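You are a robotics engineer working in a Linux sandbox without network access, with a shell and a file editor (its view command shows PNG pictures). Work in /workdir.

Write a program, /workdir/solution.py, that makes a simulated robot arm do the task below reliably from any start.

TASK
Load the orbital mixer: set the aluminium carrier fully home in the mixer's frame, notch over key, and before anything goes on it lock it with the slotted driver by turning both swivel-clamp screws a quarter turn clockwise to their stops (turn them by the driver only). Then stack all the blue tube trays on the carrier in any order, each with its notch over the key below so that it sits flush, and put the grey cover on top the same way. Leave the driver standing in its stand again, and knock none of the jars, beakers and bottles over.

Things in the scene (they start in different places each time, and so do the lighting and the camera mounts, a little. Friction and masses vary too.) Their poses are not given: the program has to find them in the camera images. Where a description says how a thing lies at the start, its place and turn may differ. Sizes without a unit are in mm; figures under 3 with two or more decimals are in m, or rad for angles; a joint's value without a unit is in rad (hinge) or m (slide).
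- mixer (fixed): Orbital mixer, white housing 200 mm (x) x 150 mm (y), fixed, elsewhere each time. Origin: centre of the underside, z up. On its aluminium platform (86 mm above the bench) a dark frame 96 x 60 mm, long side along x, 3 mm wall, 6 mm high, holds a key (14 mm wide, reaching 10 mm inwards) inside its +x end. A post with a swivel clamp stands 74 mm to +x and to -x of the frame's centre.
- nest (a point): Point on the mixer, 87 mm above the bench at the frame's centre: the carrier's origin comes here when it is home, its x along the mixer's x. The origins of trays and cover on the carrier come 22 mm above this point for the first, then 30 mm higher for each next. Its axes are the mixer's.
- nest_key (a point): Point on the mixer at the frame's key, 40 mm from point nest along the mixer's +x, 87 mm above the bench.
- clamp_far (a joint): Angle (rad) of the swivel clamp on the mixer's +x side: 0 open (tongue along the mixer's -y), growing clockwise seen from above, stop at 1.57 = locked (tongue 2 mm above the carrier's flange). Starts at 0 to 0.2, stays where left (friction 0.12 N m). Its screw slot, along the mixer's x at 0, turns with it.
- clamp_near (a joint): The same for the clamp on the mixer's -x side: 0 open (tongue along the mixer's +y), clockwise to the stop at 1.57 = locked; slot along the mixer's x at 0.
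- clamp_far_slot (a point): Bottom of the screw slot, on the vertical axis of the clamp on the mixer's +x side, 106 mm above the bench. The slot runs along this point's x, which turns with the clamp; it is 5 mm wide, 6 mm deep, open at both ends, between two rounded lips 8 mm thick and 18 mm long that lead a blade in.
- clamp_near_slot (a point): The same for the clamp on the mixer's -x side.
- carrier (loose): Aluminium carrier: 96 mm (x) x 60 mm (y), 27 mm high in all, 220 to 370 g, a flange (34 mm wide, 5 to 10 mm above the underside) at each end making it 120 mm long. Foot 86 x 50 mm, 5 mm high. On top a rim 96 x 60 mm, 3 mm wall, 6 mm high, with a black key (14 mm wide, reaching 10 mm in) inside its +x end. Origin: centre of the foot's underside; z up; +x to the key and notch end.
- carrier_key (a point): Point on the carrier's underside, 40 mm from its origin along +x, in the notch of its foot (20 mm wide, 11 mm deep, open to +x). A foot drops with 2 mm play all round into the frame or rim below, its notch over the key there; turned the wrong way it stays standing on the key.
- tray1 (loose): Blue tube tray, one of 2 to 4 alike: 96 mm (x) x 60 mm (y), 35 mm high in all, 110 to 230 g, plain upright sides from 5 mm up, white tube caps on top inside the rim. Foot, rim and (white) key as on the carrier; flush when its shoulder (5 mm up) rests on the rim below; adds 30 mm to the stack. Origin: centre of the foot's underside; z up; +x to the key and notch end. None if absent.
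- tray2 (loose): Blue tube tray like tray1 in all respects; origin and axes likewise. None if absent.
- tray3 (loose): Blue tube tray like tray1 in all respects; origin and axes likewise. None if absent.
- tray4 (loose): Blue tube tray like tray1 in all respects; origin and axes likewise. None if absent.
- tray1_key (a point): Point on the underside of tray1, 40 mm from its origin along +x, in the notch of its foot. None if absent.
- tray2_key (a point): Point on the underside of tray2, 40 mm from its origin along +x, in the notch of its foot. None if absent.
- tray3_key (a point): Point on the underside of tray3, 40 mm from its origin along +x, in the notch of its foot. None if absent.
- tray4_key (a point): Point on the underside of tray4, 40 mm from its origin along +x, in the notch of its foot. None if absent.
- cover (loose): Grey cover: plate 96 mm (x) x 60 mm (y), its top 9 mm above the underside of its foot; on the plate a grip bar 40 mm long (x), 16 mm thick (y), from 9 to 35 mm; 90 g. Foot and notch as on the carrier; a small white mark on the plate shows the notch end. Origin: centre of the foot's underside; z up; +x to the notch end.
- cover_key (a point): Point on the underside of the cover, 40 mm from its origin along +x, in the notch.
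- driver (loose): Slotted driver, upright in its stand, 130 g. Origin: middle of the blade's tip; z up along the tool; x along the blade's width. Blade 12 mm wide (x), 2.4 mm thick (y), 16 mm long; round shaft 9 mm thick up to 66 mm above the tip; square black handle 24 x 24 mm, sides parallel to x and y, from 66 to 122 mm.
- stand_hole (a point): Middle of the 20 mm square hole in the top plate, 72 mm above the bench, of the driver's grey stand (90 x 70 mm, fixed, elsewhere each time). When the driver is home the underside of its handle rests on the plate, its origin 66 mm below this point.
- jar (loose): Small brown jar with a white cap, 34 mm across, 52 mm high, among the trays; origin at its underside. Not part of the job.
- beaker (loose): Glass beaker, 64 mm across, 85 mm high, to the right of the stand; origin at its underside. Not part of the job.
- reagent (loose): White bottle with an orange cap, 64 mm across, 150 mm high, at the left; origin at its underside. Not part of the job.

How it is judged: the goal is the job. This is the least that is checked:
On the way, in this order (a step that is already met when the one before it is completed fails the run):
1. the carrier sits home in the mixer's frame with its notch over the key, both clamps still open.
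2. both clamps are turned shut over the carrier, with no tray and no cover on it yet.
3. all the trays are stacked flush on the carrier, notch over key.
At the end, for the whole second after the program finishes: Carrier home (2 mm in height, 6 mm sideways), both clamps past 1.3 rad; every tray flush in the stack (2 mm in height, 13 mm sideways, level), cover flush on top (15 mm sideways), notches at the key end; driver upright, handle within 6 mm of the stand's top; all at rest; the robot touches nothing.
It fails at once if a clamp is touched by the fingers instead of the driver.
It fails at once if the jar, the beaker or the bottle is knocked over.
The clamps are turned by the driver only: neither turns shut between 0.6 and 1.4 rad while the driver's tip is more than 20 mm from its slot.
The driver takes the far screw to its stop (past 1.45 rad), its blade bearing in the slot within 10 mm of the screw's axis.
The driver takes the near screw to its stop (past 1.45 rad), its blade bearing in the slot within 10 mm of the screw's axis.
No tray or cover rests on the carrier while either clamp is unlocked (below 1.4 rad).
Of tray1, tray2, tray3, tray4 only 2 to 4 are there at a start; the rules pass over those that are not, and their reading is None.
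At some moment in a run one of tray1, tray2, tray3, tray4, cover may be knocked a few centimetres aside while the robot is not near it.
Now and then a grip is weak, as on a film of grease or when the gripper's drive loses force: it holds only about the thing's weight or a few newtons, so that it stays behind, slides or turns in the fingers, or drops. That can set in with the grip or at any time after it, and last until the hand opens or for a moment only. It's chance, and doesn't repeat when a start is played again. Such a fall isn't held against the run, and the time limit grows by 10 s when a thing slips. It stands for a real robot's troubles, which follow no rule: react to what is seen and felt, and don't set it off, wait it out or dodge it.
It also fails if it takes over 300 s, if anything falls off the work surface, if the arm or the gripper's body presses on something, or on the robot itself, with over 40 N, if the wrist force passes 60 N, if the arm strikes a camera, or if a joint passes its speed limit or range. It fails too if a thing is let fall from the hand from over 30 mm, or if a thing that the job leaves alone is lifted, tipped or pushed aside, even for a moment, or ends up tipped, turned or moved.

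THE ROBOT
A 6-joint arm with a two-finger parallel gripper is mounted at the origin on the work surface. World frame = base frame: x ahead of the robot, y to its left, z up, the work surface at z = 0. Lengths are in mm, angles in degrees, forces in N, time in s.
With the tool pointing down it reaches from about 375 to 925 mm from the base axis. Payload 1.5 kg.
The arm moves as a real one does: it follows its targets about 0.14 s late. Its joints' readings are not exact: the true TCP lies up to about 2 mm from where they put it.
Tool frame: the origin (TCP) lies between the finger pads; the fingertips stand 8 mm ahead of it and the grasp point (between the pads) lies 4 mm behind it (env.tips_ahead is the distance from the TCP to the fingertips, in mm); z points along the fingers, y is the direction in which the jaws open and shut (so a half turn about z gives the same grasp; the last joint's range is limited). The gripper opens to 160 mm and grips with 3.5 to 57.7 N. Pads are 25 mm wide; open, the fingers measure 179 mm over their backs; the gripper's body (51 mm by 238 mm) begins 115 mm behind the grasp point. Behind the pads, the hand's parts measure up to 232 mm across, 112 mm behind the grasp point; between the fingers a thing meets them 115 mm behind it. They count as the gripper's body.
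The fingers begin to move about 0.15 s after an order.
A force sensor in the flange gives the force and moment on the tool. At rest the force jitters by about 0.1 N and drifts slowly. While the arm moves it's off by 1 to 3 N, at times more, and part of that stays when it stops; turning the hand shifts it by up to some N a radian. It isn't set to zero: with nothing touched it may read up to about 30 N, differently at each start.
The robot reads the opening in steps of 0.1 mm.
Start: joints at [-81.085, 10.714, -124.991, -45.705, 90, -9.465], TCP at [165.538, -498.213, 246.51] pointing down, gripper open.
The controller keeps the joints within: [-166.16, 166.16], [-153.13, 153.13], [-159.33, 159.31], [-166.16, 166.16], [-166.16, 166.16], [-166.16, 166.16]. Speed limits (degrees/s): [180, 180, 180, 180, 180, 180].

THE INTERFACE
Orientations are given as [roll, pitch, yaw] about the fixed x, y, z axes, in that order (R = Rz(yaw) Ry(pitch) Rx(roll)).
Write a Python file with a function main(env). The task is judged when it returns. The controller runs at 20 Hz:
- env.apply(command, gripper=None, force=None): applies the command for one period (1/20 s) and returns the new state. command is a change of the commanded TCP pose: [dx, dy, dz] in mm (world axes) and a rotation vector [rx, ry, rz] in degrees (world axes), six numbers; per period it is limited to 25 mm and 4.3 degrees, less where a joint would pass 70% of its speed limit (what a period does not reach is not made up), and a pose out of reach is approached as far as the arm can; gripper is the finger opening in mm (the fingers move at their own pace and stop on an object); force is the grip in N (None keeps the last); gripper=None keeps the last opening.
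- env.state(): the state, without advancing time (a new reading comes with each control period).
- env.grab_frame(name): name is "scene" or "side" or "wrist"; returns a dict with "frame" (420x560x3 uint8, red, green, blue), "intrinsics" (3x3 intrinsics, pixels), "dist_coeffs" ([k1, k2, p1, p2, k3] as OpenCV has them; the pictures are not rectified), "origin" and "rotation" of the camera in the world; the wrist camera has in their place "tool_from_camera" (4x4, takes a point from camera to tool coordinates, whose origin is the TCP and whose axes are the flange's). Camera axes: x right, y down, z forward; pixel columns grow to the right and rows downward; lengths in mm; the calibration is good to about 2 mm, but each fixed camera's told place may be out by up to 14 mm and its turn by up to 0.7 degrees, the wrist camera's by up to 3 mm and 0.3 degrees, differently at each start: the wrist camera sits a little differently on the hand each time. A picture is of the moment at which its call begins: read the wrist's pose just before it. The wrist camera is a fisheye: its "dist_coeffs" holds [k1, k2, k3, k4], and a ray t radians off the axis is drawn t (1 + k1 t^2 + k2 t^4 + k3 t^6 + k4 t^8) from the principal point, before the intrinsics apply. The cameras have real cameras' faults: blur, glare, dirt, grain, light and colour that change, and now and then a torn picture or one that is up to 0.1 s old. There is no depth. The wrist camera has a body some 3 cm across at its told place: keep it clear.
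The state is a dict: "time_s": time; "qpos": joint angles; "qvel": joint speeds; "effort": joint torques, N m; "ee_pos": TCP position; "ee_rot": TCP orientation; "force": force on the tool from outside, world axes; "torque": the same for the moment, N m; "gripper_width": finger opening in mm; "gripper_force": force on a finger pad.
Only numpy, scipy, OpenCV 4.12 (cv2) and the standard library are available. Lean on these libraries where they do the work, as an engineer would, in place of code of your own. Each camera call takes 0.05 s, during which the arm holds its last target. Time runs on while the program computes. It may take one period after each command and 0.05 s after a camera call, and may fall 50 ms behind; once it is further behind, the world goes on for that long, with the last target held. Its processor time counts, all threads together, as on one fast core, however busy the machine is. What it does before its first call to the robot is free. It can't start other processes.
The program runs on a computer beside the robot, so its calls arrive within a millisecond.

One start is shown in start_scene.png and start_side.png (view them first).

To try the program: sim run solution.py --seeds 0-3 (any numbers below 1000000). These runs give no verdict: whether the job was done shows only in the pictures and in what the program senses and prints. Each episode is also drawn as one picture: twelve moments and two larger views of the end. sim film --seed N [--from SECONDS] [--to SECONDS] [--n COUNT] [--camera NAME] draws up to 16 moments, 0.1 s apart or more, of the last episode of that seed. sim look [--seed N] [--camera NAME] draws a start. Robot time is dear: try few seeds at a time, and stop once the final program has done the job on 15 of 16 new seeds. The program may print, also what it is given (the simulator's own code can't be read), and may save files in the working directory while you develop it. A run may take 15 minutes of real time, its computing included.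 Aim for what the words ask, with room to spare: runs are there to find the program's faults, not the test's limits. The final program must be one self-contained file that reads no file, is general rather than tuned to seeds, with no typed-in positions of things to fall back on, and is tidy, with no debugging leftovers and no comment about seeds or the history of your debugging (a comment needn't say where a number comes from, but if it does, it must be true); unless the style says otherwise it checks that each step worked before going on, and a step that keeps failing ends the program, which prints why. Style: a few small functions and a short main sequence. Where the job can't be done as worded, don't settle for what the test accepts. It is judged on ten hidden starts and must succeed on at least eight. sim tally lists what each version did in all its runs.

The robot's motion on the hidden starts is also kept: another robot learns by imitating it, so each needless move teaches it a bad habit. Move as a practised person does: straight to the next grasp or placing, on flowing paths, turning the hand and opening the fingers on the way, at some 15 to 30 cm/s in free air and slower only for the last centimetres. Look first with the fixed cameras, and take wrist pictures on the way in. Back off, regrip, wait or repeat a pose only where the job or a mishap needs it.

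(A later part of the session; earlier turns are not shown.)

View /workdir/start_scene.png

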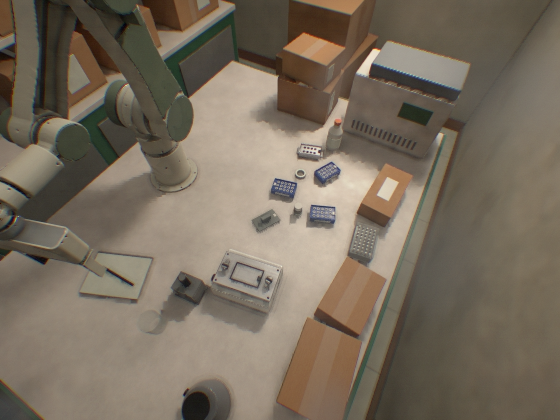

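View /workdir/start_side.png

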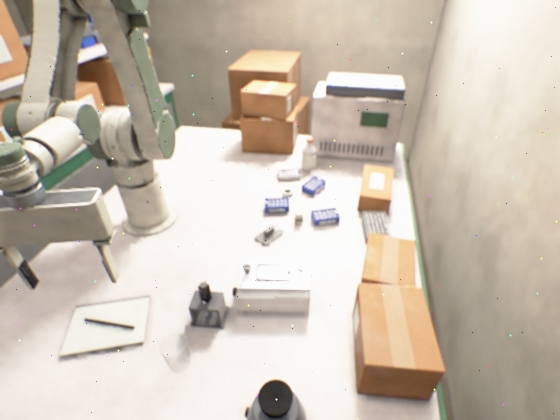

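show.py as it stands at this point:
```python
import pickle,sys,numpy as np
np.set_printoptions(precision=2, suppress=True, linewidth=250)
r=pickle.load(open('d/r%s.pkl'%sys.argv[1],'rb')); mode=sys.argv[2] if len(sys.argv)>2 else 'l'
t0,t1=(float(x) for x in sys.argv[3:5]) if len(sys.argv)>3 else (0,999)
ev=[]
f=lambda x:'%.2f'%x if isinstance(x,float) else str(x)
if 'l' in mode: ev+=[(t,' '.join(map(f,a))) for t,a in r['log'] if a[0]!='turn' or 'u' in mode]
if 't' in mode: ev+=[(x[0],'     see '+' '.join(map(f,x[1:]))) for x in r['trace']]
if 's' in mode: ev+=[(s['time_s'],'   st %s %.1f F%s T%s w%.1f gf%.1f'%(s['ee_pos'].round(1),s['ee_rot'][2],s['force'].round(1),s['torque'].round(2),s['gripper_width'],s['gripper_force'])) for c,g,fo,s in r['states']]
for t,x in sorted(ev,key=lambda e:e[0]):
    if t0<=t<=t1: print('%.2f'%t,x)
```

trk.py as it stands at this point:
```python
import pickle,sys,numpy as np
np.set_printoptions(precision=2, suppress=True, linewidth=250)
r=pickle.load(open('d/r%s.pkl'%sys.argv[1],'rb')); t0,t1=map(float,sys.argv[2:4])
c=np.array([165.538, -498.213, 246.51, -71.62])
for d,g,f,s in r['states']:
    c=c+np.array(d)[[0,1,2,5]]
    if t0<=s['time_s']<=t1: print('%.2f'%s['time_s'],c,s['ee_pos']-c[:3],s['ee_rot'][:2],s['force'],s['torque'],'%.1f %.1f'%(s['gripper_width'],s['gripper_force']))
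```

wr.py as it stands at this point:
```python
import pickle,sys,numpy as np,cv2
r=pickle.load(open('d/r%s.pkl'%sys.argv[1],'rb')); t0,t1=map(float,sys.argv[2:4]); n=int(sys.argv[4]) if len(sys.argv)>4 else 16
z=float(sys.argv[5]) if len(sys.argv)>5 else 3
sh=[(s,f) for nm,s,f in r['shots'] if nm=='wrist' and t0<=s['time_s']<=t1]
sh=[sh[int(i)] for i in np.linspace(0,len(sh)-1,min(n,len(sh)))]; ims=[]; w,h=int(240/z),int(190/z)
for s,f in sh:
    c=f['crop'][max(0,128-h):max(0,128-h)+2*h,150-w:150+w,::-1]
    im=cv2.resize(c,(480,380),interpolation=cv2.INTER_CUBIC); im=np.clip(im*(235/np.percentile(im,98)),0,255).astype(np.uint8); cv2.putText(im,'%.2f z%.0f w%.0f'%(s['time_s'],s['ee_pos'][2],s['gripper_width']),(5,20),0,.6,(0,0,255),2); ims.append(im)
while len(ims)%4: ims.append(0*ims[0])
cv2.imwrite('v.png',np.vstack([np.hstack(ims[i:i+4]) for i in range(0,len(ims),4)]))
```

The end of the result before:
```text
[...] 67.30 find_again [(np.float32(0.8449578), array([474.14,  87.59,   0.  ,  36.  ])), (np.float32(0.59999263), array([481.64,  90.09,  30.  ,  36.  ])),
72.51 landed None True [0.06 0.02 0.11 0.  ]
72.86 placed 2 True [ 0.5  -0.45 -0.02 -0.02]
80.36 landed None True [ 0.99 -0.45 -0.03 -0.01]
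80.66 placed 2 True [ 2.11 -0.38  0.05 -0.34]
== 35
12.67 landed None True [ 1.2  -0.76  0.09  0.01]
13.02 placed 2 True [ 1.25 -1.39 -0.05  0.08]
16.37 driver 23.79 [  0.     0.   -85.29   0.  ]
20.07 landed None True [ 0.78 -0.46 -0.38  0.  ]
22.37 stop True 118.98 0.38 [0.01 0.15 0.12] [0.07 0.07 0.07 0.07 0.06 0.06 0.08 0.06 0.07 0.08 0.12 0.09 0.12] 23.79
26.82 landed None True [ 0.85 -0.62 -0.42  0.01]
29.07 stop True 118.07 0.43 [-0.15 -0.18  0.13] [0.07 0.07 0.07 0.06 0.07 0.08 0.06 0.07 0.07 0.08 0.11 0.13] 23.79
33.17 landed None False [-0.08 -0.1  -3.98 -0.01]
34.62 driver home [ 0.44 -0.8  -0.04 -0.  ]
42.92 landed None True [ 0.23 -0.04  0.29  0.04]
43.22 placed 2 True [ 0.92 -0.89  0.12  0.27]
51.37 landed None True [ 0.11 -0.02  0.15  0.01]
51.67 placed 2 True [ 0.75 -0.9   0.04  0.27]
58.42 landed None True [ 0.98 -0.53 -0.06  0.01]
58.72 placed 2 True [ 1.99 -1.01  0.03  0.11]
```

```bash
cd /workdir && python3 show.py 30 lt 15 19.5 | cut -c1-140; python3 trk.py 30 16 19.5 | cut -c1-160 | awk 'NR%2'; python3 show.py 34 lt 24.5 29 | cut -c1-140;  python3 trk.py 34 28.8 32.3 | awk 'NR%2'; python3 trk.py 34 64.5 66
```

```text
16.08 driver 23.79 [  0.     0.   -85.59   0.  ]
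16.13      see driver True 0.90 0.83 [-1.  0.] True
16.33      see driver True 0.91 0.84 [-1.8  0. ] True
16.53      see driver True 0.93 0.92 [-1.2  0. ] True
16.73      see driver True 0.87 0.82 [1. 0.] True
16.93      see driver True 0.80 0.79 [-1.4  0. ] True
16.93      see carrier False 0.93360865 0.86 [ 590.86 -254.77   86.22    0.26] True
17.13      see driver True 0.76 0.69 [-1.8  0. ] True
17.13      see carrier False 0.9340143 0.81 [ 590.58 -257.49   89.65    0.26] True
17.33      see driver True 0.74 0.74 [-1.6  0. ] True
17.33      see carrier False 0.9096583 0.85 [ 591.04 -254.92   86.55   -0.17] True
17.53      see driver True 0.84 0.85 [0.6 0. ] True
17.53      see carrier False 0.87823355 0.89 [ 590.8  -257.39   91.2     0.4 ] True
17.73      see driver True 0.82 0.82 [-1.  0.] True
17.73      see carrier False 0.8270327 0.85 [ 591.3  -255.72   88.27    1.03] True
17.93      see driver True 0.79 0.79 [-0.4  0. ] True
17.93      see carrier False 0.8119704 0.82 [ 591.62 -255.98   89.19    1.05] True
18.13      see driver True 0.78 0.78 [-1.2  0. ] True
18.13      see carrier False 0.84135497 0.82 [ 591.4  -255.58   87.82    2.47] True
18.33      see driver True 0.77 0.77 [-0.4  0. ] True
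18.68 over slot [ -1.     0.   -85.59   0.  ] [ 0.94 -0.18 -1.49 -0.07 -0.05  0.55]
19.43 landed None True [ 0.78 -0.47  3.23 -0.  ]
16.03 [ 490.47 -412.48   92.54   -8.2 ] [-0.32  0.36 -0.86] [-179.95    0.06] [ 0.8  -6.26  4.8 ] [ 0.33 -0.03 -0.08] 23.8 35.0
16.13 [ 490.47 -412.48   92.65   -8.2 ] [-0.32  0.32 -0.81] [-179.95    0.06] [ 0.7  -6.31  4.83] [ 0.32 -0.04 -0.07] 23.8 35.0
16.28 [ 490.47 -412.48   94.39   -8.2 ] [-0.3   0.29 -2.15] [-179.96    0.05] [ 0.64 -6.15  4.82] [ 0.31 -0.05 -0.07] 23.8 35.0
16.43 [ 490.47 -412.48  100.44   -8.2 ] [-0.65  0.65 -5.77] [-179.92    0.1 ] [-0.2  -5.71  4.56] [ 0.33 -0.   -0.08] 23.8 35.0
16.53 [ 490.47 -412.48  107.38   -8.2 ] [-0.77  0.7  -9.2 ] [-179.92    0.11] [-0.21 -5.97  3.99] [ 0.31 -0.01 -0.06] 23.8 35.0
16.68 [ 490.47 -412.48  113.19   -8.2 ] [ 0.4  -0.35 -5.48] [179.93  -0.1 ] [ 1.77 -6.67  5.33] [ 0.25 -0.11 -0.06] 23.8 35.0
16.83 [ 490.47 -412.48  116.64   -8.2 ] [ 0.19 -0.09 -2.42] [179.96  -0.06] [ 0.83 -5.79  5.32] [ 0.33 -0.02 -0.07] 23.8 35.0
16.93 [ 490.47 -412.48  122.43   -8.2 ] [ 0.01 -0.2  -6.08] [179.97  -0.03] [ 0.68 -6.21  4.51] [ 0.29 -0.02 -0.07] 23.8 35.0
17.08 [ 490.49 -412.49  138.07   -8.2 ] [ -0.57   0.61 -16.49] [-179.89    0.11] [ 1.45 -6.7   3.69] [ 0.26 -0.13 -0.06] 23.8 35.0
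17.23 [ 490.88 -412.21  166.54   -8.2 ] [ -4.11   3.   -28.67] [-179.54    0.71] [-4.77 -5.1  -2.18] [ 0.29  0.17 -0.09] 23.8 34.9
17.33 [ 496.24 -407.3   190.86   -8.05] [ -6.59  -4.64 -32.4 ] [-179.91    0.16] [ 0.07 -5.98  5.26] [ 0.22 -0.05 -0.06] 23.8 34.9
17.48 [ 511.22 -393.49  208.88   -7.62] [-14.61 -16.31 -17.54] [179.71  -0.27] [ 1.66 -7.76  5.92] [ 0.12 -0.1  -0.06] 23.8 34.9
17.63 [ 538.44 -368.34  217.18   -6.84] [-23.02 -22.69  -5.59] [179.87  -0.22] [ 1.92 -4.88  5.82] [ 0.47 -0.2  -0.05] 23.8 34.9
17.73 [ 562.23 -346.26  217.59   -6.16] [-31.68 -31.79   0.29] [179.69  -0.17] [-1.25 -9.67  6.57] [ 0.03  0.15 -0.06] 23.8 34.9
17.88 [ 585.99 -324.17  217.59   -5.48] [-26.17 -24.51   1.69] [179.93  -0.14] [-0.65 -5.48  4.67] [ 0.38  0.05 -0.06] 23.8 34.9
18.03 [ 614.53 -297.67  217.59   -4.66] [-24.79 -22.85   0.96] [-179.95   -0.09] [ 3.65 -4.35  4.83] [ 0.56 -0.35 -0.05] 23.8 34.9
18.13 [ 637.79 -276.05  217.59   -4.  ] [-32.01 -30.31   0.81] [179.88   0.05] [ 0.19 -8.85  4.71] [ 0.05  0.1  -0.07] 23.8 34.9
18.28 [ 655.5  -259.62  217.59   -3.49] [-20.53 -18.32   0.65] [-179.96   -0.03] [ 0.15 -5.56  2.89] [ 0.46  0.02 -0.04] 23.8 34.9
18.43 [ 664.18 -251.67  215.22   -3.25] [-7.95 -6.6   2.58] [-179.92   -0.05] [ 3.01 -4.22  4.95] [ 0.56 -0.25 -0.04] 23.8 34.9
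18.53 [ 664.69 -251.19  208.23   -3.23] [-2.38 -2.62  8.53] [179.96  -0.1 ] [ 1.44 -7.12  6.25] [ 0.33 -0.09 -0.04] 23.8 34.9
18.63 [ 664.64 -251.19  202.54   -3.23] [-0.68 -0.89  8.27] [180.    -0.01] [ 2.06 -6.54  6.23] [ 0.39 -0.07 -0.05] 23.8 34.9
18.73 [ 664.63 -251.19  201.46   -3.23] [-1.27 -1.06  2.18] [-179.96    0.15] [ 0.43 -6.14  4.71] [ 0.29 -0.02 -0.04] 23.8 34.9
18.83 [ 664.63 -251.19  200.19   -3.23] [-1.57 -0.51  0.08] [-179.91    0.23] [ 0.02 -6.41  3.85] [ 0.36  0.01 -0.05] 23.8 34.9
18.93 [ 664.63 -251.19  198.79   -3.23] [-0.12 -1.08  2.28] [179.96  -0.04] [ 0.74 -6.85  5.46] [ 0.31 -0.03 -0.04] 23.8 34.9
19.03 [ 664.63 -251.19  197.39   -3.23] [ 0.19 -0.78  2.75] [179.94  -0.07] [ 0.55 -6.34  4.65] [ 0.34 -0.02 -0.04] 23.8 34.9
19.13 [ 664.63 -251.19  195.99   -3.23] [-0.14 -0.33  2.09] [179.98   0.  ] [ 0.25 -6.52  4.64] [ 0.35 -0.01 -0.04] 23.8 34.9
19.23 [ 664.63 -251.19  194.59   -3.23] [-0.11 -0.18  1.91] [179.98   0.01] [ 0.42 -6.49  4.76] [ 0.34 -0.02 -0.05] 23.8 34.9
19.33 [ 664.63 -251.19  193.19   -3.23] [ 0.   -0.12  1.93] [179.99  -0.  ] [ 0.59 -6.62  5.08] [ 0.34 -0.02 -0.05] 23.8 34.9
19.43 [ 664.63 -251.19  191.79   -3.23] [ 0.78 -0.47  3.03] [179.92  -0.15] [-0.6  -5.78  9.67] [ 0.5   0.28 -0.05] 23.8 34.9
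24.60 stop True 120.94 4.69 [-0.14  0.52 -0.01] [-0.05 -0.05 -0.06 -0.07 -0.07 -0.08 -0.08 -0.08 -0.09 -0.09 -0.07 -0.05 -0.03 -0.02 -0.01] 
25.30      see driver True 0.67 0.66 [-1.6  0. ] True
25.50      see driver True 0.65 0.65 [-1.8  0. ] True
25.70      see driver True 0.64 0.64 [-1.8  0. ] True
25.90      see driver True 0.67 0.67 [-1.8  0. ] True
25.90      see carrier False 0.8854612 0.87 [ 572.73 -205.96   87.09    3.31] True
26.10      see driver True 0.68 0.62 [-2.4  0. ] True
26.10      see carrier False 0.8927038 0.88 [ 572.9  -206.03   89.74    3.23] True
26.30      see driver True 0.63 0.58 [-2.4  0. ] True
26.30      see carrier False 0.9191452 0.92 [ 572.82 -205.64   88.81    3.95] True
26.50      see driver True 0.60 0.54 [-2.6  0. ] True
26.50      see carrier False 0.9186175 0.83 [ 572.86 -205.64   88.02    3.29] True
26.70      see driver True 0.57 0.50 [-4.  0.] True
26.70      see carrier False 0.8541378 0.86 [ 573.94 -205.78   88.9     2.97] True
26.90      see driver True 0.55 0.43 [-3.6  0. ] True
26.90      see carrier False 0.8741332 0.91 [ 573.37 -204.96   87.63    2.89] True
27.10      see driver True 0.54 0.38 [-5.  0.] True
27.10      see carrier False 0.87439597 0.86 [ 573.64 -204.91   88.64    3.67] True
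27.30      see driver True 0.60 0.45 [-3.6  0. ] True
27.30      see carrier False 0.8972862 0.92 [ 573.26 -204.35   87.96    3.09] True
27.50      see driver True 0.61 0.42 [-3.8  0. ] True
27.50      see carrier False 0.8833226 0.89 [ 573.36 -204.     86.75    3.23] True
27.70      see driver True 0.63 0.50 [-3.8  0. ] True
27.70      see carrier False 0.8524927 0.89 [ 573.31 -203.64   86.67    4.3 ] True
28.05 over slot [ -1.8    0.   -85.19   0.  ] [ 0.4   1.36 -0.01  0.07  0.06  0.73]
28.80 [ 499.26 -208.09  191.39   -1.67] [ 0.07 -0.03  1.9 ] [179.99  -0.01] [-7.64  3.32  6.08] [ 0.17 -0.01  0.18] 23.8 35.0
28.90 [ 499.26 -208.09  189.99   -1.67] [ 0.06 -0.02  1.87] [180.  -0.] [-7.35  3.23  5.9 ] [ 0.18 -0.01  0.17] 23.8 35.0
29.00 [ 499.26 -208.09  188.59   -1.67] [ 0.41 -0.23  2.29] [179.96  -0.07] [-8.45  3.77  8.86] [0.28 0.16 0.18] 23.8 35.0
29.10 [ 499.26 -208.09  191.01   -1.75] [ 1.5  -0.89 -0.22] [179.85  -0.26] [-9.87  4.36 14.68] [0.47 0.5  0.18] 23.8 35.0
29.20 [ 499.07 -208.03  191.02   -3.58] [ 1.49 -0.93 -0.15] [179.85  -0.24] [-7.3   3.07 10.06] [-0.01 -0.21  0.19] 23.8 35.0
29.30 [ 499.02 -208.16  191.04   -8.75] [ 0.62 -0.19 -0.16] [179.93  -0.1 ] [-7.51  3.6   8.42] [ 0.06 -0.1   0.19] 23.8 35.0
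29.40 [ 498.89 -208.29  191.08  -15.67] [ 0.39 -0.19 -0.19] [179.93  -0.05] [-7.15  2.04  7.63] [-0.05 -0.08  0.19] 23.8 35.0
29.50 [ 498.75 -208.5   191.11  -22.67] [ 0.14 -0.68 -0.21] [179.85  -0.03] [-7.85  0.99  7.46] [-0.41 -0.04  0.2 ] 23.8 35.0
29.60 [ 498.6  -208.79  191.15  -29.67] [-0.08 -0.97 -0.25] [179.78  -0.02] [-7.13  1.21  7.42] [-0.51  0.12  0.27] 23.8 35.0
29.70 [ 498.35 -209.09  191.18  -36.67] [-0.29 -1.06 -0.32] [179.73  -0.01] [-10.33   2.76   9.71] [-0.29  0.73  0.3 ] 23.8 35.0
29.80 [ 497.92 -209.31  191.22  -43.67] [-0.31 -1.08 -0.4 ] [179.71  -0.  ] [-11.21   2.56  11.51] [0.04 1.31 0.31] 23.8 35.0
29.90 [ 497.36 -209.45  191.25  -50.67] [-0.13 -0.99 -0.44] [179.74  -0.01] [-11.12   3.19  12.57] [0.17 1.4  0.3 ] 23.8 35.0
30.00 [ 496.79 -209.55  191.28  -57.67] [ 0.   -0.79 -0.47] [179.78  -0.02] [-11.6    4.85  12.89] [0.26 1.22 0.29] 23.8 35.0
30.10 [ 496.22 -209.6   191.32  -64.67] [-0.1  -0.62 -0.55] [179.78  -0.01] [-13.18   5.36  14.43] [0.54 1.6  0.26] 23.8 35.0
30.20 [ 495.6  -209.6   191.35  -71.67] [-0.12 -0.43 -0.61] [179.79   0.  ] [-13.74   6.6   15.19] [0.82 1.94 0.24] 23.8 35.0
30.30 [ 494.85 -209.48  191.39  -78.67] [-0.21 -0.3  -0.71] [179.78   0.02] [-14.56   6.8   16.06] [1.08 2.31 0.17] 23.8 35.0
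30.40 [ 494.1  -209.31  191.42  -85.67] [-0.34 -0.25 -0.8 ] [179.75   0.01] [-15.62   7.52  19.25] [1.26 2.66 0.2 ] 23.8 35.1
30.50 [ 493.35 -209.09  191.46  -92.67] [-0.52 -0.2  -0.9 ] [179.72  -0.  ] [-17.85   6.8   19.78] [1.4  2.94 0.14] 23.8 35.1
30.60 [ 492.6  -208.8   191.49  -99.32] [-0.69 -0.12 -0.97] [179.7   -0.02] [-17.69   8.81  21.49] [1.62 3.28 0.13] 23.8 35.2
30.70 [ 491.89 -208.4   191.51 -104.  ] [-0.8  -0.08 -1.02] [179.7   -0.03] [-19.     8.74  21.02] [1.75 3.43 0.09] 23.9 35.3
30.80 [ 491.22 -207.9   191.51 -106.53] [-0.84 -0.1  -1.02] [179.7   -0.04] [-18.71   8.82  20.88] [1.73 3.34 0.06] 23.9 35.3
30.90 [ 490.57 -207.42  191.51 -108.53] [-0.73 -0.18 -0.98] [179.73  -0.05] [-16.03   8.33  19.22] [1.5  2.93 0.04] 23.8 35.2
31.00 [ 489.91 -207.01  191.51 -110.53] [-0.54 -0.24 -0.93] [179.76  -0.05] [-15.84   7.32  16.8 ] [1.18 2.39 0.01] 23.8 35.1
31.10 [ 489.25 -206.7   191.51 -112.53] [-0.31 -0.24 -0.87] [179.79  -0.06] [-13.79   6.43  14.5 ] [ 0.86  1.84 -0.01] 23.8 35.1
31.20 [ 488.68 -206.49  191.51 -114.53] [-0.13 -0.17 -0.81] [179.82  -0.06] [-12.09   4.99  12.24] [ 0.54  1.3  -0.02] 23.8 35.0
31.30 [ 488.27 -206.36  191.51 -116.53] [-0.08 -0.08 -0.76] [179.85  -0.04] [-11.16   4.67  11.08] [ 0.34  0.88 -0.03] 23.8 35.0
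31.40 [ 487.97 -206.29  191.51 -118.53] [-0.11  0.01 -0.74] [179.87  -0.03] [-10.88   4.87  10.17] [ 0.27  0.68 -0.05] 23.8 35.0
31.50 [ 487.7  -206.22  191.51 -120.53] [-0.15  0.11 -0.75] [179.87  -0.02] [-9.93  4.96 10.33] [ 0.32  0.71 -0.04] 23.8 35.0
31.60 [ 487.42 -206.14  191.51 -122.53] [-0.16  0.18 -0.77] [179.86  -0.02] [-10.69   5.33  10.21] [ 0.41  0.8  -0.04] 23.8 35.0
31.70 [ 487.12 -206.03  191.51 -124.39] [-0.14  0.25 -0.79] [179.86  -0.01] [-10.53   5.62  10.66] [ 0.49  0.89 -0.04] 23.8 35.0
31.80 [ 486.82 -205.91  191.51 -125.46] [-0.13  0.31 -0.81] [179.85  -0.  ] [-10.59   6.07  10.11] [ 0.51  0.87 -0.05] 23.8 35.0
31.90 [ 486.55 -205.8   191.51 -125.68] [-0.13  0.36 -0.79] [179.86   0.01] [-10.16   5.57   8.84] [ 0.46  0.74 -0.05] 23.8 35.0
32.00 [ 486.44 -205.75  191.51 -125.64] [-0.22  0.4  -0.74] [179.88   0.02] [-9.36  4.82  7.4 ] [ 0.33  0.46 -0.08] 23.8 35.0
32.10 [ 486.44 -205.75  191.51 -124.71] [-0.35  0.4  -0.68] [179.89   0.02] [-8.86  4.79  6.17] [ 0.24  0.33 -0.09] 23.8 35.0
32.20 [ 486.44 -205.75  191.51 -121.83] [-0.37  0.21 -0.57] [179.91  -0.  ] [-8.85  4.35  4.78] [ 0.09  0.21 -0.09] 23.8 35.0
32.30 [ 486.44 -205.75  191.51 -117.25] [-0.15 -0.01 -0.28] [179.97  -0.  ] [-8.3   4.33  5.45] [-0.05  0.05 -0.08] 23.8 35.0
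64.50 [463.97 116.74  18.06  44.27] [0.68 0.67 2.59] [-179.95    0.02] [-6.61  3.74  5.62] [0.17 0.11 0.12] 76.0 0.0
64.55 [463.97 116.74  18.05  44.27] [0.61 0.63 1.28] [-179.97   -0.  ] [-7.02  3.68  6.21] [0.15 0.12 0.11] 76.0 0.0
64.60 [463.97 116.74  18.05  44.27] [0.72 0.6  0.86] [179.99  -0.04] [-7.38  3.67  6.45] [0.15 0.14 0.11] 76.0 0.0
64.65 [463.97 116.74  18.05  44.27] [1.07 0.7  0.99] [179.94  -0.1 ] [-7.33  3.51  6.74] [0.17 0.12 0.11] 76.0 0.0
64.70 [463.97 116.74  18.05  44.27] [1.38 0.66 1.22] [179.9   -0.14] [-7.19  3.54  6.83] [0.18 0.11 0.11] 76.0 0.0
64.75 [463.97 116.74  18.05  44.27] [1.5  0.64 1.31] [179.87  -0.16] [-6.94  3.61  7.3 ] [0.15 0.11 0.11] 71.6 0.0
64.80 [463.97 116.74  18.05  44.27] [1.49 0.67 1.28] [179.87  -0.16] [-7.37  3.58  6.87] [0.16 0.13 0.11] 63.4 0.0
64.85 [463.97 116.74  18.05  44.27] [1.46 0.78 1.23] [179.89  -0.18] [-7.5   3.59  8.45] [0.25 0.22 0.11] 59.9 22.0
64.90 [463.97 116.74  18.05  44.27] [1.47 0.78 1.23] [179.89  -0.2 ] [-7.42  3.67  9.12] [0.29 0.17 0.12] 59.9 22.0
64.95 [463.97 116.74  18.09  44.27] [1.47 0.78 1.2 ] [179.89  -0.22] [-7.1   3.74 10.04] [0.35 0.22 0.12] 59.9 22.0
65.00 [463.97 116.74  18.54  44.27] [1.47 0.77 0.74] [179.9   -0.23] [-7.2   4.15 11.45] [0.4  0.24 0.12] 59.9 22.0
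65.10 [463.97 116.74  19.91  44.27] [ 1.4   0.65 -0.63] [179.9   -0.23] [-6.6   4.58 11.12] [0.45 0.06 0.09] 59.9 22.0
65.15 [463.97 116.74  21.46  44.27] [ 1.26  0.49 -2.18] [179.9  -0.2] [-6.22  4.96 10.93] [ 0.47 -0.07  0.1 ] 59.9 22.0
65.20 [463.97 116.74  24.69  44.27] [ 0.45 -0.05 -5.38] [179.95  -0.03] [-6.84  4.13  8.1 ] [ 0.27 -0.19  0.1 ] 59.9 22.0
65.30 [463.97 116.74  28.69  44.27] [-2.05 -0.51 -7.61] [-179.83    0.3 ] [-8.51  2.62  4.53] [0.15 0.23 0.1 ] 59.9 22.0
65.35 [463.97 116.74  31.51  44.27] [-1.47 -0.37 -8.21] [-179.88    0.22] [-6.65  4.22  4.81] [0.21 0.06 0.1 ] 59.9 22.0
65.40 [463.97 116.74  35.5   44.27] [-1.34 -0.63 -9.63] [-179.92    0.23] [-7.42  2.93  3.69] [0.09 0.13 0.11] 59.9 22.0
65.50 [464.11 116.33  39.05  44.22] [-0.5   0.18 -6.29] [179.99   0.05] [-7.79  3.76  5.44] [0.15 0.15 0.11] 59.9 22.0
65.55 [464.63 114.87  41.77  44.04] [-0.24  1.68 -6.25] [179.92  -0.04] [-6.67  4.21  4.85] [0.18 0.01 0.1 ] 59.9 22.0
65.60 [466.52 109.52  47.48  43.4 ] [-2.62  6.74 -9.92] [180.     0.03] [-8.02  3.91  4.68] [0.18 0.15 0.12] 59.9 22.0
65.70 [470.04  99.53  56.07  42.2 ] [ -5.34  12.76 -12.34] [-179.96    0.1 ] [-8.32  2.05  5.18] [0.05 0.2  0.13] 59.9 22.0
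65.75 [473.29  90.36  63.58  41.09] [ -7.04  19.42 -16.38] [-179.91   -0.  ] [-6.89  6.01  5.21] [ 0.39 -0.02  0.11] 59.9 12.5
65.80 [478.12  76.68  74.74  39.45] [-12.03  27.37 -23.61] [-179.7     0.24] [-9.96  6.24  2.79] [0.36 0.3  0.12] 59.9 11.3
65.90 [482.97  62.95  86.11  37.8 ] [ -9.58  22.49 -19.45] [-179.97    0.17] [-6.54  2.62  7.81] [-0.09  0.12  0.12] 36.2 0.0
65.95 [482.97  62.95  86.11  37.8 ] [ -5.16  15.74 -12.05] [179.94  -0.11] [-5.09  5.3   6.52] [ 0.32 -0.07  0.13] 16.2 0.0
66.00 [482.97  62.95  86.11  37.8 ] [-3.41  7.42 -5.93] [179.91   0.01] [-9.3   1.34  6.2 ] [-0.04  0.24  0.12] 5.6 0.0
```

```bash
cd /workdir && python3 - <<'X'
import pickle,numpy as np
for k in range(28,36):
    r=pickle.load(open('d/r%d.pkl'%k,'rb')); o=[]; last=0
    for c,g,f,s in r['states']:
        if g==0 and last>0.5 and s['gripper_force']<0.96*f: o.append('%.2f:%.0f/%.0f'%(s['time_s'],s['gripper_force'],f))
        last=s['gripper_force']
    print(k,' '.join(o[:40]))
X
python3 trk.py 30 14.9 17.3; python3 wr.py 30 16 18.5 12 5
```

View /workdir/v.png

```text
28 15.23:5/5 46.24:18/22
29 
30 
31 15.75:5/5
32 73.91:21/22 73.96:20/22 74.01:20/22 74.11:20/22 74.16:20/22 74.21:20/22 74.31:20/22 74.36:20/22 74.41:20/22 74.51:20/22 74.56:20/22 74.61:20/22 74.71:20/22 74.76:20/22 74.81:20/22 74.91:20/22 74.96:20/22 75.01:20/22 75.11:20/22 75.16:20/22 75.21:20/22 75.31:20/22 75.36:20/22 75.41:20/22 75.51:20/22 75.56:20/22 75.61:20/22 75.71:20/22 75.76:20/22 75.81:20/22 75.91:20/22 75.96:20/22 76.01:20/22 76.11:20/22 76.16:20/22 76.21:20/22 76.31:20/22 76.36:20/22 76.41:20/22 76.51:20/22
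33 15.57:5/5
34 65.75:13/22 65.80:11/57 65.90:0/57
35 
14.93 [ 490.47 -412.48  111.92   -8.2 ] [0.57 0.06 0.55] [179.97  -0.04] [ 0.59 -6.42  6.65] [ 0.31 -0.05 -0.07] 50.0 0.0
14.98 [ 490.47 -412.48  111.39   -8.2 ] [0.57 0.02 1.04] [179.97  -0.05] [ 0.79 -6.28  6.34] [ 0.31 -0.04 -0.07] 45.6 0.0
15.03 [ 490.47 -412.48  110.14   -8.2 ] [0.38 0.06 2.12] [179.98  -0.03] [ 0.38 -6.06  5.76] [ 0.33 -0.01 -0.07] 37.5 0.0
15.08 [ 490.47 -412.48  108.17   -8.2 ] [ 0.55 -0.24  4.23] [179.94  -0.09] [ 0.75 -5.95  6.81] [ 0.32 -0.01 -0.06] 28.1 0.0
15.13 [ 490.47 -412.48  105.75   -8.2 ] [ 1.15 -0.66  6.57] [179.88  -0.22] [-0.13 -4.34 11.59] [ 0.67  0.09 -0.05] 25.6 4.8
15.18 [ 490.47 -412.48  103.25   -8.2 ] [ 2.08 -1.33  8.73] [179.78  -0.38] [ 0.11 -4.98 14.01] [ 0.78  0.06 -0.05] 24.3 5.0
15.23 [ 490.47 -412.48  100.75   -8.2 ] [ 2.67 -1.86 10.04] [179.71  -0.49] [-0.46 -4.11 16.56] [ 0.98  0.16 -0.05] 24.0 5.0
15.28 [ 490.47 -412.48   98.25   -8.2 ] [ 3.01 -1.92 10.41] [179.72  -0.55] [-0.2  -4.53 16.54] [ 0.92 -0.07 -0.06] 24.0 5.0
15.33 [ 490.47 -412.48   95.75   -8.2 ] [ 3.1  -1.93 10.47] [179.72  -0.55] [ 0.55 -4.47 16.29] [ 0.86 -0.12 -0.07] 24.0 5.0
15.38 [ 490.47 -412.48   93.25   -8.2 ] [ 3.14 -1.94 10.45] [179.73  -0.56] [ 0.51 -4.19 15.83] [ 0.89 -0.14 -0.07] 24.0 5.0
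15.43 [ 490.47 -412.48   90.96   -8.2 ] [ 3.11 -1.93 10.15] [179.74  -0.55] [ 0.86 -4.39 15.75] [ 0.85 -0.16 -0.06] 24.0 5.0
15.48 [ 490.47 -412.48   89.26   -8.2 ] [ 3.09 -1.92  9.33] [179.74  -0.54] [ 0.36 -4.21 15.41] [ 0.83 -0.14 -0.06] 24.0 5.0
15.53 [ 490.47 -412.48   88.32   -8.2 ] [ 3.03 -1.91  7.85] [179.75  -0.52] [ 0.25 -4.57 15.99] [ 0.78 -0.18 -0.06] 24.0 5.0
15.58 [ 490.47 -412.48   88.02   -8.2 ] [ 2.91 -1.89  6.04] [179.75  -0.5 ] [ 1.01 -4.84 16.26] [ 0.72 -0.19 -0.06] 24.0 5.0
15.63 [ 490.47 -412.48   88.     -8.2 ] [ 2.81 -1.87  4.54] [179.76  -0.48] [ 0.88 -4.71 15.91] [ 0.69 -0.18 -0.06] 24.0 5.0
15.68 [ 490.47 -412.48   92.54   -8.2 ] [ 2.77 -1.86 -0.84] [179.76  -0.47] [ 0.72 -4.97 16.16] [ 0.68 -0.17 -0.06] 24.0 5.0
15.73 [ 490.47 -412.48   92.54   -8.2 ] [ 2.63 -1.81 -0.99] [179.78  -0.44] [ 2.4  -6.41 11.64] [ 0.25 -0.5  -0.07] 24.0 5.0
15.78 [ 490.47 -412.48   92.54   -8.2 ] [ 1.52 -1.24 -0.98] [179.85  -0.25] [ 0.88 -5.98  7.92] [ 0.25 -0.19 -0.08] 24.0 5.0
15.83 [ 490.47 -412.48   92.54   -8.2 ] [ 0.56 -0.48 -0.95] [179.94  -0.08] [ 0.62 -6.06  6.08] [ 0.28 -0.07 -0.07] 24.0 5.0
15.88 [ 490.47 -412.48   92.54   -8.2 ] [ 0.06  0.07 -0.92] [-179.99    0.01] [ 0.68 -6.44  5.19] [ 0.32 -0.04 -0.08] 23.8 35.0
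15.93 [ 490.47 -412.48   92.54   -8.2 ] [-0.17  0.28 -0.89] [-179.96    0.04] [ 0.76 -6.09  5.02] [ 0.33 -0.04 -0.08] 23.8 35.0
15.98 [ 490.47 -412.48   92.54   -8.2 ] [-0.29  0.35 -0.89] [-179.95    0.05] [ 0.73 -6.17  4.83] [ 0.32 -0.04 -0.08] 23.8 35.0
16.03 [ 490.47 -412.48   92.54   -8.2 ] [-0.32  0.36 -0.86] [-179.95    0.06] [ 0.8  -6.26  4.8 ] [ 0.33 -0.03 -0.08] 23.8 35.0
16.08 [ 490.47 -412.48   92.54   -8.2 ] [-0.33  0.36 -0.8 ] [-179.95    0.06] [ 0.6  -6.29  4.96] [ 0.32 -0.04 -0.08] 23.8 35.0
16.13 [ 490.47 -412.48   92.65   -8.2 ] [-0.32  0.32 -0.81] [-179.95    0.06] [ 0.7  -6.31  4.83] [ 0.32 -0.04 -0.07] 23.8 35.0
16.23 [ 490.47 -412.48   93.36   -8.2 ] [-0.28  0.27 -1.27] [-179.96    0.04] [ 0.93 -6.2   4.95] [ 0.32 -0.04 -0.08] 23.8 35.0
16.28 [ 490.47 -412.48   94.39   -8.2 ] [-0.3   0.29 -2.15] [-179.96    0.05] [ 0.64 -6.15  4.82] [ 0.31 -0.05 -0.07] 23.8 35.0
16.33 [ 490.47 -412.48   96.9    -8.2 ] [-0.44  0.42 -4.38] [-179.94    0.07] [ 0.37 -6.19  4.61] [ 0.32 -0.03 -0.07] 23.8 35.0
16.43 [ 490.47 -412.48  100.44   -8.2 ] [-0.65  0.65 -5.77] [-179.92    0.1 ] [-0.2  -5.71  4.56] [ 0.33 -0.   -0.08] 23.8 35.0
16.48 [ 490.47 -412.48  103.17   -8.2 ] [-0.39  0.47 -6.78] [-179.95    0.05] [ 0.56 -6.38  4.39] [ 0.27 -0.1  -0.08] 23.8 35.0
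16.53 [ 490.47 -412.48  107.38   -8.2 ] [-0.77  0.7  -9.2 ] [-179.92    0.11] [-0.21 -5.97  3.99] [ 0.31 -0.01 -0.06] 23.8 35.0
16.63 [ 490.47 -412.48  111.16   -8.2 ] [-0.35  0.41 -6.74] [-179.97    0.04] [ 0.7  -6.34  4.17] [ 0.34  0.01 -0.06] 23.8 35.0
16.68 [ 490.47 -412.48  113.19   -8.2 ] [ 0.4  -0.35 -5.48] [179.93  -0.1 ] [ 1.77 -6.67  5.33] [ 0.25 -0.11 -0.06] 23.8 35.0
16.73 [ 490.47 -412.48  115.3    -8.2 ] [ 0.11 -0.32 -5.31] [179.94  -0.05] [ 0.47 -6.5   4.33] [ 0.31 -0.   -0.07] 23.8 35.0
16.83 [ 490.47 -412.48  116.64   -8.2 ] [ 0.19 -0.09 -2.42] [179.96  -0.06] [ 0.83 -5.79  5.32] [ 0.33 -0.02 -0.07] 23.8 35.0
16.88 [ 490.47 -412.48  118.04   -8.2 ] [ 0.35 -0.39 -2.33] [179.93  -0.09] [ 0.53 -5.79  5.39] [ 0.29 -0.05 -0.08] 23.8 35.0
16.93 [ 490.47 -412.48  122.43   -8.2 ] [ 0.01 -0.2  -6.08] [179.97  -0.03] [ 0.68 -6.21  4.51] [ 0.29 -0.02 -0.07] 23.8 35.0
17.03 [ 490.48 -412.49  130.58   -8.2 ] [ -0.79   0.82 -11.75] [-179.89    0.14] [ 0.07 -5.87  3.29] [ 0.36  0.02 -0.07] 23.8 35.0
17.08 [ 490.49 -412.49  138.07   -8.2 ] [ -0.57   0.61 -16.49] [-179.89    0.11] [ 1.45 -6.7   3.69] [ 0.26 -0.13 -0.06] 23.8 35.0
17.13 [ 490.52 -412.5   151.64   -8.2 ] [ -1.43   1.2  -26.32] [-179.79    0.27] [ 0.02 -6.57  1.74] [ 0.31  0.01 -0.06] 23.8 35.0
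17.23 [ 490.88 -412.21  166.54   -8.2 ] [ -4.11   3.   -28.67] [-179.54    0.71] [-4.77 -5.1  -2.18] [ 0.29  0.17 -0.09] 23.8 34.9
17.28 [ 492.04 -411.16  176.53   -8.17] [ -3.73   0.83 -29.58] [-179.71    0.44] [ 0.14 -7.81  3.77] [ 0.06 -0.04 -0.06] 23.8 34.9
```

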